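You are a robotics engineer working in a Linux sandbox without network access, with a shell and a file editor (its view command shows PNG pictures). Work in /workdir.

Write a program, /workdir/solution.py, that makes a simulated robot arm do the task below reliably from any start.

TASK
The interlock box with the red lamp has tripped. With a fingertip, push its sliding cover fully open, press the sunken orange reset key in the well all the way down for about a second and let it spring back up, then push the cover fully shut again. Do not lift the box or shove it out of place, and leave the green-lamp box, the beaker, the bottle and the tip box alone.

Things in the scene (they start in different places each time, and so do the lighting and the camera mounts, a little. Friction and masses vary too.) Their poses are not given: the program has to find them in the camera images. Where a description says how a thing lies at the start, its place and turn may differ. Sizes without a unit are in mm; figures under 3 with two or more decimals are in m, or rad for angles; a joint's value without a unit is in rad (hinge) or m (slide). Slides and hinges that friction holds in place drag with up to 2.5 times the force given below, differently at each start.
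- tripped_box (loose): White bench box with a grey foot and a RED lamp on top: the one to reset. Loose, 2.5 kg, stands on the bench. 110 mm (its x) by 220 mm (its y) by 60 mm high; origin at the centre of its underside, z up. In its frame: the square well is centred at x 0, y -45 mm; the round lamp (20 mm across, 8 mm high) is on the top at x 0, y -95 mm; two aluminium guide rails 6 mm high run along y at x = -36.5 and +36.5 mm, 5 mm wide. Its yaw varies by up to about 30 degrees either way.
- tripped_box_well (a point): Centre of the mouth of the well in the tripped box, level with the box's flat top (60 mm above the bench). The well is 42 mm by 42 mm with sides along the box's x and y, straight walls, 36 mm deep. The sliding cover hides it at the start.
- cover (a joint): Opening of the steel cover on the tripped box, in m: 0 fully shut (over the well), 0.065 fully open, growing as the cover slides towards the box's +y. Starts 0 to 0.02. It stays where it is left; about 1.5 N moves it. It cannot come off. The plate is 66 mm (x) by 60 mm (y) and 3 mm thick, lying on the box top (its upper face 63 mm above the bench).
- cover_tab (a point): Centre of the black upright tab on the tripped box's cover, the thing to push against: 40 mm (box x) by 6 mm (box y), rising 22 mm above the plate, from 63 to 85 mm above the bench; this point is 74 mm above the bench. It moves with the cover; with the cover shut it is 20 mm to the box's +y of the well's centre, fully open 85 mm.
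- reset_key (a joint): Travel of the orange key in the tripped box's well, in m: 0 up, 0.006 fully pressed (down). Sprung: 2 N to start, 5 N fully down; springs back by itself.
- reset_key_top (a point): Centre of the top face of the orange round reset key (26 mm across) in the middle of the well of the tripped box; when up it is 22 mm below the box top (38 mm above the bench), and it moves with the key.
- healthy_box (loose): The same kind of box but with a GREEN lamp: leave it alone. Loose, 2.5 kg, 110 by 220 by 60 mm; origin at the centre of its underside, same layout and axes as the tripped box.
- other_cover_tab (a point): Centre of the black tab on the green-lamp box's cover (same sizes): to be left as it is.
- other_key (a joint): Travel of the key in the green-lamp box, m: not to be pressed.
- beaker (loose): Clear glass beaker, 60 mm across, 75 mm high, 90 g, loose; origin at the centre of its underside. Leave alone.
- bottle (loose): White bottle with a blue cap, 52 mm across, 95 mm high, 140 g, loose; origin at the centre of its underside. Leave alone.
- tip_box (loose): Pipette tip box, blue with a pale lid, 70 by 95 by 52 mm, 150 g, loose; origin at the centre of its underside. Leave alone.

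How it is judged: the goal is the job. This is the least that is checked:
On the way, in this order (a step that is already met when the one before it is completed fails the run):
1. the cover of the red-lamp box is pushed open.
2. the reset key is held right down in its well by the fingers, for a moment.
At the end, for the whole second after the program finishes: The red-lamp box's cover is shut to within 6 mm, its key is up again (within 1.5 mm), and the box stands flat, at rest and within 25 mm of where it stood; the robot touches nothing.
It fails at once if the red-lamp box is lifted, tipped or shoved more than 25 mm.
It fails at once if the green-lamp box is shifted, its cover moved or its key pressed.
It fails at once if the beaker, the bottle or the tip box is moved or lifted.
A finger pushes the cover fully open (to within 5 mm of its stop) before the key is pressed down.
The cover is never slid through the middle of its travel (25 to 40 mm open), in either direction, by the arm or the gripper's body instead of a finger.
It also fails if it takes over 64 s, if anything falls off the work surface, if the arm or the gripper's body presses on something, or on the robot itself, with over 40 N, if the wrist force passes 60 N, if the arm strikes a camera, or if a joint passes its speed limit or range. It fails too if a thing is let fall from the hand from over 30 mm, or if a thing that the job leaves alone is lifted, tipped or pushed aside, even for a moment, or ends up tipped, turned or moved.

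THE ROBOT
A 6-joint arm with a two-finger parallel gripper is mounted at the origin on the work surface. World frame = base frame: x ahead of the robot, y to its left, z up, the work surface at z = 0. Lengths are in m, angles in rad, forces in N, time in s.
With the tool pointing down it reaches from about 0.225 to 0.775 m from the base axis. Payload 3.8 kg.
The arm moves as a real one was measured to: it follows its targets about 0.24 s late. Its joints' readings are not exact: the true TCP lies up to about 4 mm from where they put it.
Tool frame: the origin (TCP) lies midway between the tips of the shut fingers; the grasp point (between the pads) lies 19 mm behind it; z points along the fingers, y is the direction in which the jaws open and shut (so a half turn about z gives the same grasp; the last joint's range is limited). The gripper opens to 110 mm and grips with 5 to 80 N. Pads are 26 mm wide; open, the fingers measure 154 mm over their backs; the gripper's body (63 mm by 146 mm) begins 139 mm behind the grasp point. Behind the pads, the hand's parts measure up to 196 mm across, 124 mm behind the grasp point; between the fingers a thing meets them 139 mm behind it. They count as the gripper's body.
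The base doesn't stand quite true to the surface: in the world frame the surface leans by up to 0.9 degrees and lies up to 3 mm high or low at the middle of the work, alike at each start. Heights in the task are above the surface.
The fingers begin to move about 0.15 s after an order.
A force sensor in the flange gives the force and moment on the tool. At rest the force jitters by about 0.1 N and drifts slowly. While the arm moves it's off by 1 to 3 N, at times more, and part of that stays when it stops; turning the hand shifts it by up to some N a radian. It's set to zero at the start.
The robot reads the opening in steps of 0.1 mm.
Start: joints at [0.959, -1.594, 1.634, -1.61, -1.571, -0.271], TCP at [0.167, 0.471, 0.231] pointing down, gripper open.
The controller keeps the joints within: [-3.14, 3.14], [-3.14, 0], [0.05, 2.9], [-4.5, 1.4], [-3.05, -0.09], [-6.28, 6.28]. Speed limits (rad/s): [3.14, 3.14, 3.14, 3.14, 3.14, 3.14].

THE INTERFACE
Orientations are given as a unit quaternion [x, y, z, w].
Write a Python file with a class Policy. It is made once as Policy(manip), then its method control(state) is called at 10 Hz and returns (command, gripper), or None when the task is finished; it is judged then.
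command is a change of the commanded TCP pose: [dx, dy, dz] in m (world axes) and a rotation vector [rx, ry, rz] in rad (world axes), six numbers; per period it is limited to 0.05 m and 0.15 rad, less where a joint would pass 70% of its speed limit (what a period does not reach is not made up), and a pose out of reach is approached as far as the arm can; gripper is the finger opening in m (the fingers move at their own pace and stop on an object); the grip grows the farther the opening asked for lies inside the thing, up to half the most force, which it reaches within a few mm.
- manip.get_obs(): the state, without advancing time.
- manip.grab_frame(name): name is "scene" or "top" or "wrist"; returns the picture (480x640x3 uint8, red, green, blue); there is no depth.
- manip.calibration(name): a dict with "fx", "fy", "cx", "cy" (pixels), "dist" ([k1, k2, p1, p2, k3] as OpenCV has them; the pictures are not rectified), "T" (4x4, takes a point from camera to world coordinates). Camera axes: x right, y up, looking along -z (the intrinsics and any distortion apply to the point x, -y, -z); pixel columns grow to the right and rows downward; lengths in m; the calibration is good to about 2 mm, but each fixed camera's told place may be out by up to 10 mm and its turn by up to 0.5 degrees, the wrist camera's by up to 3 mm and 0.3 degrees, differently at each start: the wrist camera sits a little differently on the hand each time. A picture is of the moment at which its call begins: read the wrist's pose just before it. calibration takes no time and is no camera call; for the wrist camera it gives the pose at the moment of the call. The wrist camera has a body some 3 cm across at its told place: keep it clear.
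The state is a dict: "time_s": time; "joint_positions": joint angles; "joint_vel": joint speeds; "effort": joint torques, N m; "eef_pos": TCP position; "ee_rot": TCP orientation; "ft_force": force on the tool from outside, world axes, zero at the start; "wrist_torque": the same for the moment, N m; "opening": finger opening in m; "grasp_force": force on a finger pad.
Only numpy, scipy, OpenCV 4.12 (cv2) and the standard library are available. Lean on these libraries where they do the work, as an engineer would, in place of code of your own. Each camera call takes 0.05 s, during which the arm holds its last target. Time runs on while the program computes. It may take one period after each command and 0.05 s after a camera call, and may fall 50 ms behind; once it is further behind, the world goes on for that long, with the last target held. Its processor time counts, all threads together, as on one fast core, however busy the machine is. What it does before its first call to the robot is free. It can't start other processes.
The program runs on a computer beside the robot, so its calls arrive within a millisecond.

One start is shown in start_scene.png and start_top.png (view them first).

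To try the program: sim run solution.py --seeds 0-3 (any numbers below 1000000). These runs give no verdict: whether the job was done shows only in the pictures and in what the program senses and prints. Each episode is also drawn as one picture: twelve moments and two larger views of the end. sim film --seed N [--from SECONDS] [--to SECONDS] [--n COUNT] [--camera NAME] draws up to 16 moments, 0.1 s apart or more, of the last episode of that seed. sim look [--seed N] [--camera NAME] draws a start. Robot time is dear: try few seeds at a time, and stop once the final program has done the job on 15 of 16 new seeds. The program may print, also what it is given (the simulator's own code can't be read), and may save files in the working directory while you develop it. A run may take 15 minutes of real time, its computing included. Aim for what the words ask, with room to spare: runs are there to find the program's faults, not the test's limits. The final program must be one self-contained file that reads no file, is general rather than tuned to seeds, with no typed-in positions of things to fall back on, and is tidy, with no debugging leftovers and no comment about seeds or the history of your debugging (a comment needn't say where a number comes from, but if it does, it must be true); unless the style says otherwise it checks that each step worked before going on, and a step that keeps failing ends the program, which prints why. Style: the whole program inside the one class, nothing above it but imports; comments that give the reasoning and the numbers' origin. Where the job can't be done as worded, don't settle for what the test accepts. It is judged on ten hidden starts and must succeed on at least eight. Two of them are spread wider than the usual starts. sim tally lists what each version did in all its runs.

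View /workdir/start_scene.png

View /workdir/start_top.png

```bash
cd /workdir; ls -la; sim --help; sim run --help; sim look --help; sim film --help; nproc; python3 -c "import cv2,scipy;print(cv2.__version__,scipy.__version__)"
```

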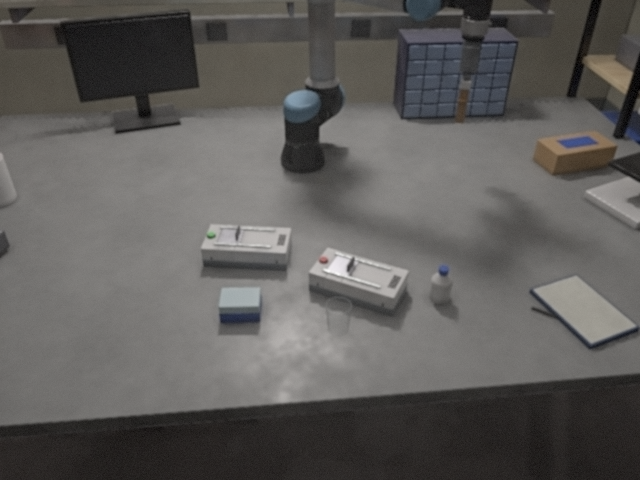

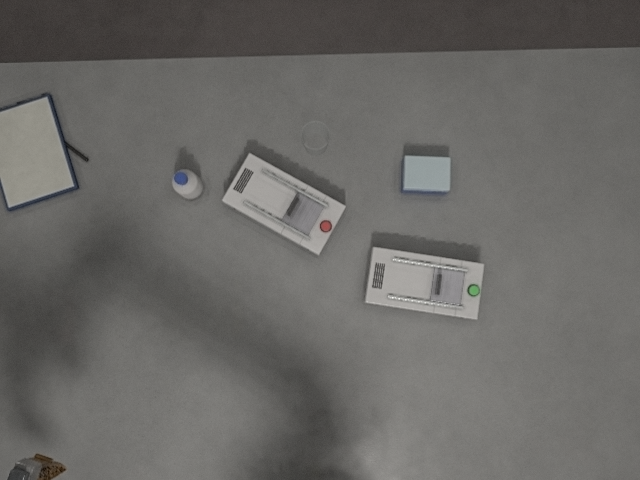

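```text
total 700
drwxr-xr-x  3 agent agent   4096 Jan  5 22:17 .
drwxr-xr-x 23 root  root    4096 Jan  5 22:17 ..
drwxr-xr-x  2 agent agent   4096 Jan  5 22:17 pics
-rw-r--r--  1 agent agent 363903 Jan  1  1970 start_scene.png
-rw-r--r--  1 agent agent 337535 Jan  1  1970 start_top.png
usage: sim [-h] {run,look,film,tally} ...

positional arguments:
  {run,look,film,tally}

options:
  -h, --help            show this help message and exit
usage: sim run [-h] [--seeds SEEDS] [--film] program

positional arguments:
  program

options:
  -h, --help     show this help message and exit
  --seeds SEEDS
  --film
usage: sim look [-h] [--seed SEED] [--camera CAMERA]

options:
  -h, --help       show this help message and exit
  --seed SEED
  --camera CAMERA
usage: sim film [-h] [--seed SEED] [--from START] [--to STOP] [--n N]
                [--camera CAMERA]

options:
  -h, --help       show this help message and exit
  --seed SEED
  --from START
  --to STOP
  --n N
  --camera CAMERA
4
4.12.0 1.16.1
```

```bash
cd /workdir; mkdir -p data; cat > probe.py <<'E'
import numpy as np, cv2, pickle, time
class Policy:
    def __init__(s,m): s.m=m
    def control(s,st):
        np.set_printoptions(precision=4,suppress=True)
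        d={'st':st}
        for n in ['scene','top','wrist']:
            c=s.m.calibration(n); d[n]=(c,s.m.grab_frame(n)); print(n,c)
        print(st)
        pickle.dump(d,open('data/start_%d.pkl'%int(time.time()*1000),'wb'))
        return None
E
sim run probe.py --seeds 0; sim look --seed 1 --camera wrist; for i in 1 2 3 4 5 6; do sim look --seed $i --camera top; done; ls data pics
```

```text
seed 0: ran (1.45 s)
  peaks (forces smoothed over 0.04 s; joint_speed as a share of its limit): {'wrist_N': 0.04, 'joint_speed': 0.0}
  printed:
    scene {'fx': 575.6874671860561, 'fy': 575.6874671860561, 'cx': 330.2643513019287, 'cy': 244.3002733926831, 'dist': array([-0.0218,  0.    ,  0.    ,  0.    ,  0.    ]), 'T': array([[ 0.097 , -0.6107,  0.7859,  1.7095],
           [ 0.9952,  0.0512, -0.0831, -0.099 ],
           [ 0.0105,  0.7902,  0.6128,  0.963 ],
           [ 0.    ,  0.    ,  0.    ,  1.    ]])}
    top {'fx': 602.9689925593027, 'fy': 602.9689925593027, 'cx': 327.274294861087, 'cy': 238.83549584111168, 'dist': array([-0.0092,  0.    ,  0.    ,  0.    ,  0.    ]), 'T': array([[-0.0102,  0.9929, -0.1183,  0.4506],
           [-0.9999, -0.0101,  0.0011,  0.0044],
           [-0.0001,  0.1183,  0.993 ,  1.207 ],
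           [ 0.    ,  0.    ,  0.    ,  1.    ]])}
    wrist {'fx': 424.9140761000182, 'fy': 424.9140761000182, 'cx': 318.2624742215709, 'cy': 236.09101841337704, 'dist': array([-0.0392,  0.    ,  0.    ,  0.    ,  0.    ]), 'T': array([[ 0.9424,  0.3272,  0.0694,  0.1733],
           [-0.3345,  0.9213,  0.198 ,  0.541 ],
           [ 0.0009, -0.2098,  0.9777,  0.4519],
           [ 0.    ,  0.    ,  0.    ,  1.    ]])}
    {'time_s': 0.0, 'joint_positions': array([ 0.9587, -1.5943,  1.6338, -1.6103, -1.5708, -0.2713]), 'joint_vel': array([ 0.0005, -0.0002, -0.0009,  0.0003, -0.0003, -0.0003]), 'effort': array([  0.1916, -23.6371, -24.5324,  -2.7969,   0.0139,   0.004 ]), 'eef_pos': array([0.1671, 0.4712, 0.2311]), 'ee_rot': array([-0.577 ,  0.8168, -0.    ,  0.    ]), 'ft_force': array([0., 0., 0.]), 'wrist_torque': array([-0.    , -0.0006,  0.0004]), 'grasp_force': 0.0, 'opening': 0.110514}
1 run
picture: /workdir/pics/look_1.png
picture: /workdir/pics/look_2.png
picture: /workdir/pics/look_3.png
picture: /workdir/pics/look_4.png
picture: /workdir/pics/look_5.png
picture: /workdir/pics/look_6.png
picture: /workdir/pics/look_7.png
data:
start_1799187626751.pkl

pics:
look_1.png
look_2.png
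look_3.png
look_4.png
look_5.png
look_6.png
look_7.png
```

```bash
cd /workdir; python3 -c "
import cv2,numpy as np
I=[cv2.imread('pics/look_%d.png'%i) for i in range(2,8)]
print(I[0].shape)
cv2.imwrite('v.png',np.vstack([np.hstack(I[:3]),np.hstack(I[3:])]))"
```

View /workdir/v.png

View /workdir/pics/look_1.png

```text
(480, 640, 3)
```

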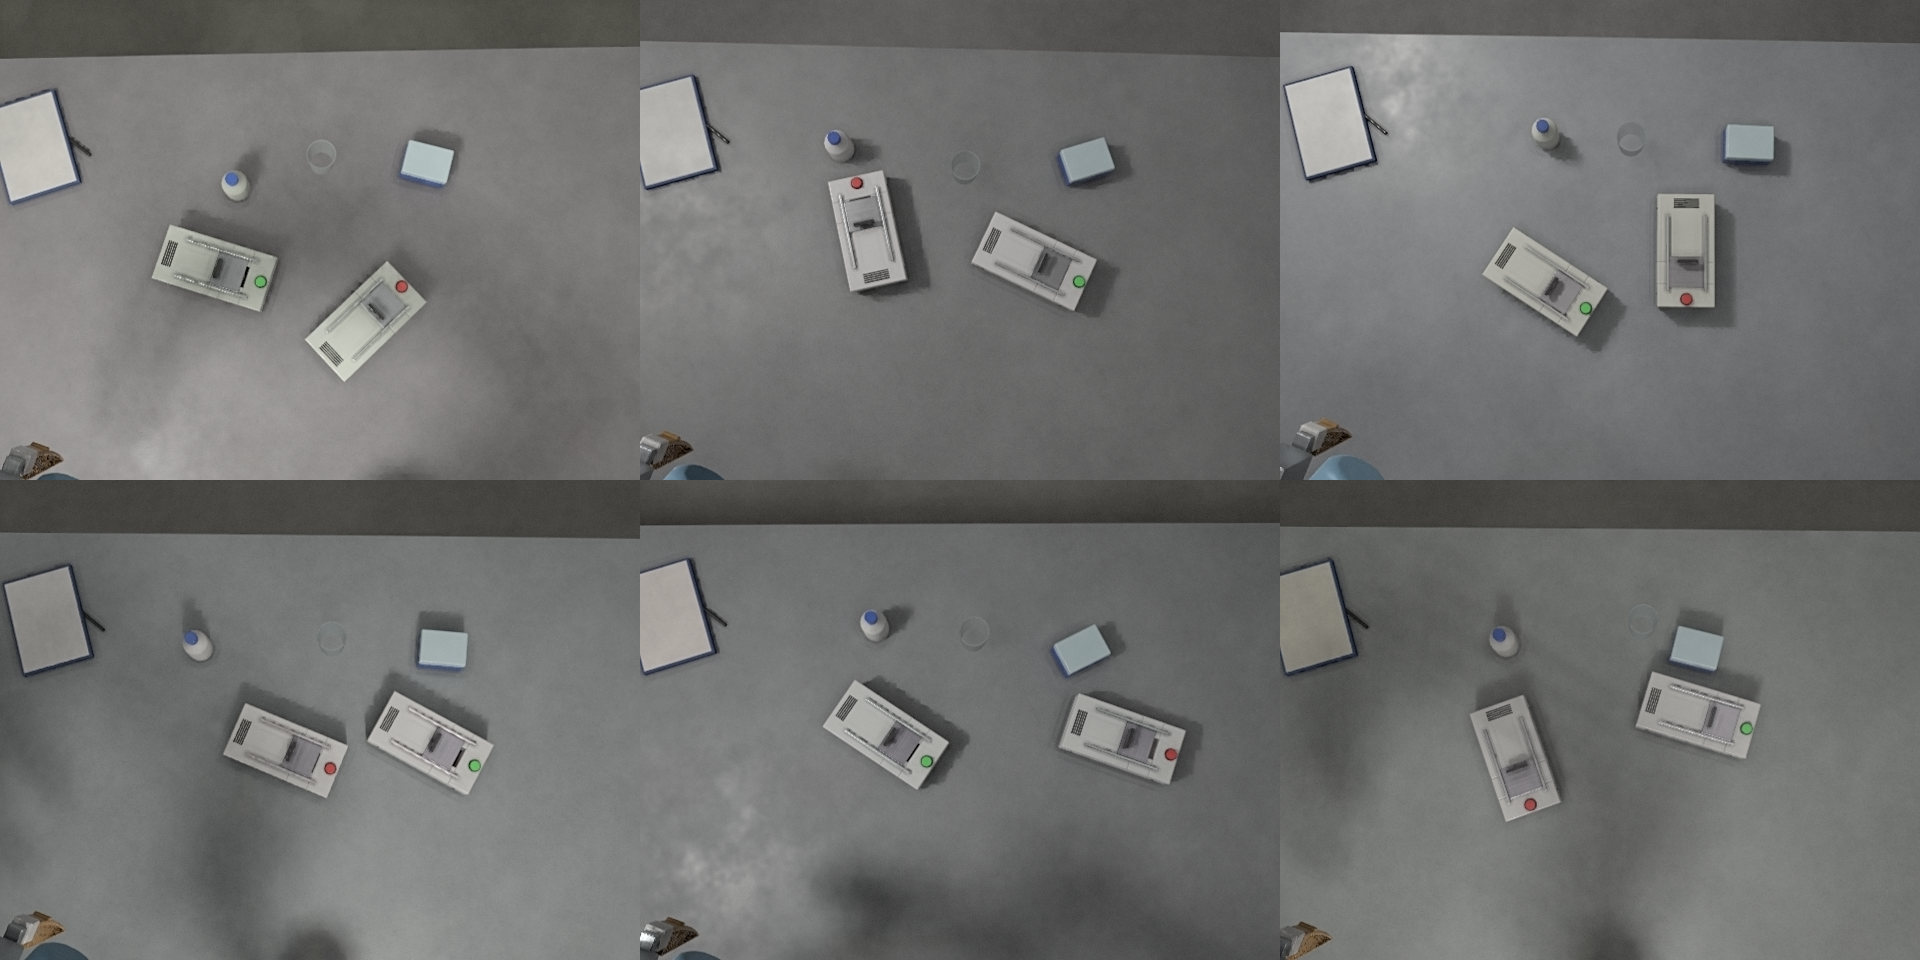

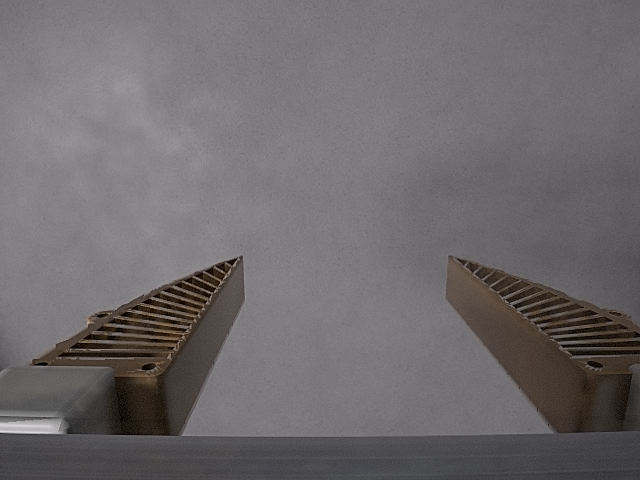

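```bash
cd /workdir; cat > probe2.py <<'E'
import numpy as np, cv2, pickle, time
from scipy.spatial.transform import Rotation as R
from scipy.ndimage import map_coordinates
class Policy:
    def __init__(s,m):
        s.m=m; s.g=s.job(); s.D=[]
    def control(s,st):
        s.st=st
        return next(s.g,None)
    def proj(s,c,P):
        T=c['T']; q=(P-T[:3,3])@T[:3,:3]*[1,-1,-1]
        K=np.array([[c['fx'],0,c['cx']],[0,c['fy'],c['cy']],[0,0,1]])
        return cv2.projectPoints(q.reshape(-1,3),np.zeros(3),np.zeros(3),K,c['dist'])[0].reshape(P.shape[:-1]+(2,))
    def back(s,c,uv,z):
        K=np.array([[c['fx'],0,c['cx']],[0,c['fy'],c['cy']],[0,0,1]])
        x,y=cv2.undistortPoints(np.array([[uv]],float),K,c['dist'])[0,0]
        d=c['T'][:3,:3]@[x,-y,-1];o=c['T'][:3,3]
        return o+d*(z-o[2])/d[2]
    def move(s,p,r,T,g):
        n=int(T*10); dp=p-s.p; dr=(r*s.r.inv()).as_rotvec()
        for d in np.diff((1-np.cos(np.linspace(0,np.pi,n+1)))/2): yield np.r_[dp*d,dr*d],g
        s.p,s.r=p,r
        for i in range(10):
            print(round(s.st['time_s'],2),((s.st['eef_pos']-p)*1000).round(2),s.st['ft_force'].round(2),s.st['opening'])
            yield np.zeros(6),g
    def snap(s):
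        st=s.m.get_obs();c=s.m.calibration('wrist'); s.D.append((st,c,s.m.grab_frame('wrist')))
    def job(s):
        s.p=s.st['eef_pos'];s.r=R.from_quat(s.st['ee_rot'])
        s.snap()
        c=s.m.calibration('top');im=s.m.grab_frame('top');f=im.astype(float)
        mask=((f[...,0]>1.6*f[...,1])&(f[...,0]>70)&(f[...,1]<1.3*f[...,2])).astype(np.uint8)
        n,l,stt,cen=cv2.connectedComponentsWithStats(mask);k=1+np.argmax(stt[1:,4]);L=s.back(c,cen[k],.068)
        g=f.mean(2);best=[]
        def ring(m):
            t=np.linspace(-.9,.9,20)
            return np.array([(sx*(.055+m),.11*u+.095,-.008) for sx in(-1,1) for u in t]+[(.055*u,sy*(.11+m)+.095,-.008) for sy in(-1,1) for u in t[::2]])
        A=np.radians(np.arange(-180,180,1.));rr=np.array([ring(-.005),ring(.005)])
        for a in A:
            uv=s.proj(c,L+rr@R.from_euler('z',a).as_matrix().T);v=map_coordinates(g,[uv[...,1],uv[...,0]],order=1);best.append((v[0]-v[1]).mean())
        a=A[np.argmax(best)];B=R.from_euler('z',a);O=L-B.apply([0,-.095,.068]);print(O,np.degrees(a))
        cw=s.m.calibration('wrist');print('cam in tool',s.r.inv().apply(cw['T'][:3,3]-s.p))
        r=B*R.from_matrix([[0,1,0],[1,0,0],[0,0,-1]])
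        yield from s.move(O+B.apply([0,.03,.16]),r,3,.11); s.snap()
        yield from s.move(O+B.apply([0,.03,.16]),r,.5,0.); s.snap()
        yield from s.move(O+B.apply([0,.07,.11]),r,1,0.); s.snap()
        yield from s.move(O+B.apply([0,-.05,.10]),r,1,0.); s.snap()
        pickle.dump((O,a,s.D),open('data/p2_%d.pkl'%int(time.time()*1000),'wb'))
E
sim run probe2.py --seeds 1-2; python3 -c "
import cv2,numpy as np,pickle,glob
rows=[np.hstack([d[2] for d in pickle.load(open(f,'rb'))[2][1:]][0:1]+[d[2] for d in pickle.load(open(f,'rb'))[2][3:]]) for f in sorted(glob.glob('data/p2*'))]
cv2.imwrite('v.png',np.vstack(rows)[...,::-1])"
```

View /workdir/v.png

```text
seed 1: ran (11.1 s)
  peaks (forces smoothed over 0.04 s; joint_speed as a share of its limit): {'wrist_N': 0.67, 'joint_speed': 0.26}
  printed:
    [ 4.18141871e-01 -4.76499929e-02  5.55111512e-17] 43.0
    cam in tool [-0.0677976   0.01743998 -0.22083517]
    3.1 [-4.61 10.59  1.52] [-6.    2.39 -0.26] 0.10994899999999999
    3.2 [-2.38  5.47  0.77] [-4.82  2.6  -0.36] 0.10994899999999999
    3.3 [-1.14  2.61  0.39] [-6.23  2.34 -0.04] 0.10994899999999999
    3.4 [-0.52  1.19  0.17] [-5.94  2.8   0.63] 0.10994899999999999
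    3.5 [-0.24  0.54  0.07] [-5.63  3.46 -0.23] 0.10994899999999999
    3.6 [-0.11  0.24  0.03] [-5.29  3.45 -0.57] 0.10994899999999999
    3.7 [-0.05  0.11  0.01] [-5.45  3.22 -0.44] 0.10994899999999999
    3.8 [-0.02  0.05  0.01] [-5.29  3.57 -0.5 ] 0.10994899999999999
    3.9 [-0.01  0.02  0.01] [-5.78  3.69 -0.29] 0.10994899999999999
    4.0 [-0.    0.01 -0.  ] [-5.51  3.78 -0.39] 0.10994899999999999
    4.65 [ 0. -0.  0.] [-5.65  3.34 -0.28] 0.002825
    4.75 [ 0. -0.  0.] [-5.5   3.95 -0.43] 0.000452
    4.85 [ 0. -0.  0.] [-5.39  3.76 -0.61] 0.000452
    4.95 [ 0. -0.  0.] [-5.49  3.46 -0.39] 0.000452
    5.05 [ 0. -0.  0.] [-5.69  3.64 -0.38] 0.000452
    5.15 [ 0. -0.  0.] [-5.66  3.63 -0.2 ] 0.000452
    5.25 [ 0. -0.  0.] [-5.87  3.5  -0.61] 0.000452
    5.35 [ 0. -0.  0.] [-5.62  3.65 -0.64] 0.000452
    5.45 [ 0. -0.  0.] [-5.77  3.48 -0.58] 0.000452
    5.55 [ 0. -0.  0.] [-5.77  3.65 -0.4 ] 0.000452
    6.7 [ 4.47 -4.71  8.08] [-6.65  1.33  0.5 ] 0.000452
    6.8 [ 2.33 -2.45  4.23] [-5.45  2.97 -0.88] 0.000452
    6.9 [ 1.14 -1.18  2.07] [-5.38  2.57 -0.33] 0.000452
    7.0 [ 0.51 -0.54  0.94] [-4.83  2.58  0.46] 0.000452
    7.1 [ 0.23 -0.24  0.42] [-5.13  2.08  0.24] 0.000452
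    7.2 [ 0.1  -0.11  0.19] [-5.41  1.94  0.35] 0.000452
    7.3 [ 0.05 -0.05  0.09] [-5.46  2.    0.05] 0.000452
    7.4 [ 0.02 -0.03  0.04] [-5.09  2.07  0.42] 0.000452
    7.5 [ 0.01 -0.01  0.02] [-5.49  2.3   0.69] 0.000452
    7.6 [ 0.   -0.01  0.01] [-5.32  2.22  0.55] 0.000452
    8.75 [-13.1   14.49   1.98] [-5.    2.59  0.12] 0.000452
    8.85 [-6.89  7.62  1.05] [-5.17  2.16  0.31] 0.000452
    8.95 [-3.32  3.66  0.48] [-5.85  2.74 -0.65] 0.000452
    9.05 [-1.53  1.68  0.25] [-5.17  2.7  -0.31] 0.000452
    9.15 [-0.7   0.76  0.09] [-5.37  2.45  0.44] 0.000452
    9.25 [-0.31  0.34  0.04] [-5.34  2.97  0.29] 0.000452
    9.35 [-0.14  0.15  0.02] [-5.89  2.81  0.21] 0.000452
    9.45 [-0.06  0.06  0.01] [-5.92  2.79  0.37] 0.000452
    9.55 [-0.03  0.03 -0.  ] [-5.66  3.06  0.12] 0.000452
    9.65 [-0.01  0.01  0.01] [-5.7   2.88  0.21] 0.000452
seed 2: ran (11.1 s)
  peaks (forces smoothed over 0.04 s; joint_speed as a share of its limit): {'wrist_N': 0.66, 'joint_speed': 0.17}
  printed:
    [6.05647049e-01 2.02293561e-01 5.55111512e-17] 104.0
    cam in tool [-0.0677935   0.01743631 -0.2208401 ]
    3.1 [-8.51  5.89  1.58] [-0.74 -0.72 -0.41] 0.10994899999999999
    3.2 [-4.4   3.02  0.76] [-1.32 -1.23  0.29] 0.10994899999999999
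    3.3 [-2.09  1.42  0.33] [-0.76 -1.34  0.23] 0.10994899999999999
    3.4 [-0.96  0.65  0.14] [-0.73 -0.86  0.  ] 0.10994899999999999
    3.5 [-0.43  0.29  0.06] [-0.9  -1.11  0.32] 0.10994899999999999
    3.6 [-0.19  0.12  0.02] [-0.96 -1.04  0.66] 0.10994899999999999
    3.7 [-0.09  0.05  0.01] [-1.16 -1.09  0.54] 0.10994899999999999
    3.8 [-0.04  0.02  0.  ] [-0.87 -1.05  0.65] 0.10994899999999999
    3.9 [-0.01  0.    0.  ] [-1.04 -1.17  0.52] 0.10994899999999999
    4.0 [-0.01 -0.   -0.  ] [-1.01 -0.94  0.74] 0.10994899999999999
    4.65 [-0. -0. -0.] [-0.61 -1.21  0.42] 0.002825
    4.75 [-0. -0. -0.] [-1.23 -0.95  0.55] 0.000452
    4.85 [-0. -0. -0.] [-0.7  -1.08  0.43] 0.000452
    4.95 [-0. -0. -0.] [-1.12 -0.76  0.6 ] 0.000452
    5.05 [-0.   -0.01 -0.  ] [-1.13 -1.    0.85] 0.000452
    5.15 [-0. -0. -0.] [-1.01 -1.11  0.59] 0.000452
    5.25 [-0. -0. -0.] [-0.97 -0.95  0.68] 0.000452
    5.35 [-0. -0. -0.] [-0.96 -0.91  0.86] 0.000452
    5.45 [ 0. -0.  0.] [-0.54 -1.25  0.6 ] 0.000452
    5.55 [-0. -0. -0.] [-0.8  -1.32  0.51] 0.000452
    6.7 [6.37 1.57 8.07] [-0.18 -0.96 -0.77] 0.000452
    6.8 [3.32 0.82 4.21] [ 0.18 -0.83 -0.36] 0.000452
    6.9 [1.59 0.4  2.03] [-0.91 -0.83  0.24] 0.000452
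    7.0 [0.73 0.18 0.94] [-0.64 -0.86  0.34] 0.000452
    7.1 [0.33 0.08 0.43] [-1.24 -1.05  0.35] 0.000452
    7.2 [0.14 0.03 0.19] [-1.1  -1.18  0.7 ] 0.000452
    7.3 [0.07 0.01 0.09] [-1.12 -0.84  0.54] 0.000452
    7.4 [0.03 0.   0.04] [-1.41 -0.89  0.68] 0.000452
    7.5 [0.01 0.   0.02] [-1.36 -0.89  0.68] 0.000452
    7.6 [ 0.01 -0.    0.01] [-1.44 -0.56  0.59] 0.000452
    8.75 [-18.61  -4.8    2.  ] [ 0.12 -1.15 -1.15] 0.000452
    8.85 [-9.75 -2.54  1.02] [-1.13 -0.73  0.44] 0.000452
    8.95 [-4.67 -1.24  0.49] [-1.21 -0.77 -0.84] 0.000452
    9.05 [-2.17 -0.58  0.17] [-1.15 -1.4   0.03] 0.000452
    9.15 [-0.98 -0.26  0.06] [-1.14 -1.67 -0.28] 0.000452
    9.25 [-0.43 -0.12  0.03] [-1.28 -1.42 -0.32] 0.000452
    9.35 [-0.2  -0.05  0.01] [-1.22 -1.2  -0.22] 0.000452
    9.45 [-0.08 -0.03  0.  ] [-1.74 -1.22 -0.41] 0.000452
    9.55 [-0.04 -0.02 -0.  ] [-1.78 -1.23  0.06] 0.000452
    9.65 [-0.01 -0.01  0.  ] [-1.74 -1.53  0.02] 0.000452
seed 1 drawn, picture: /workdir/pics/film_3_1.png
seed 2 drawn, picture: /workdir/pics/film_3_2.png
2 run
```

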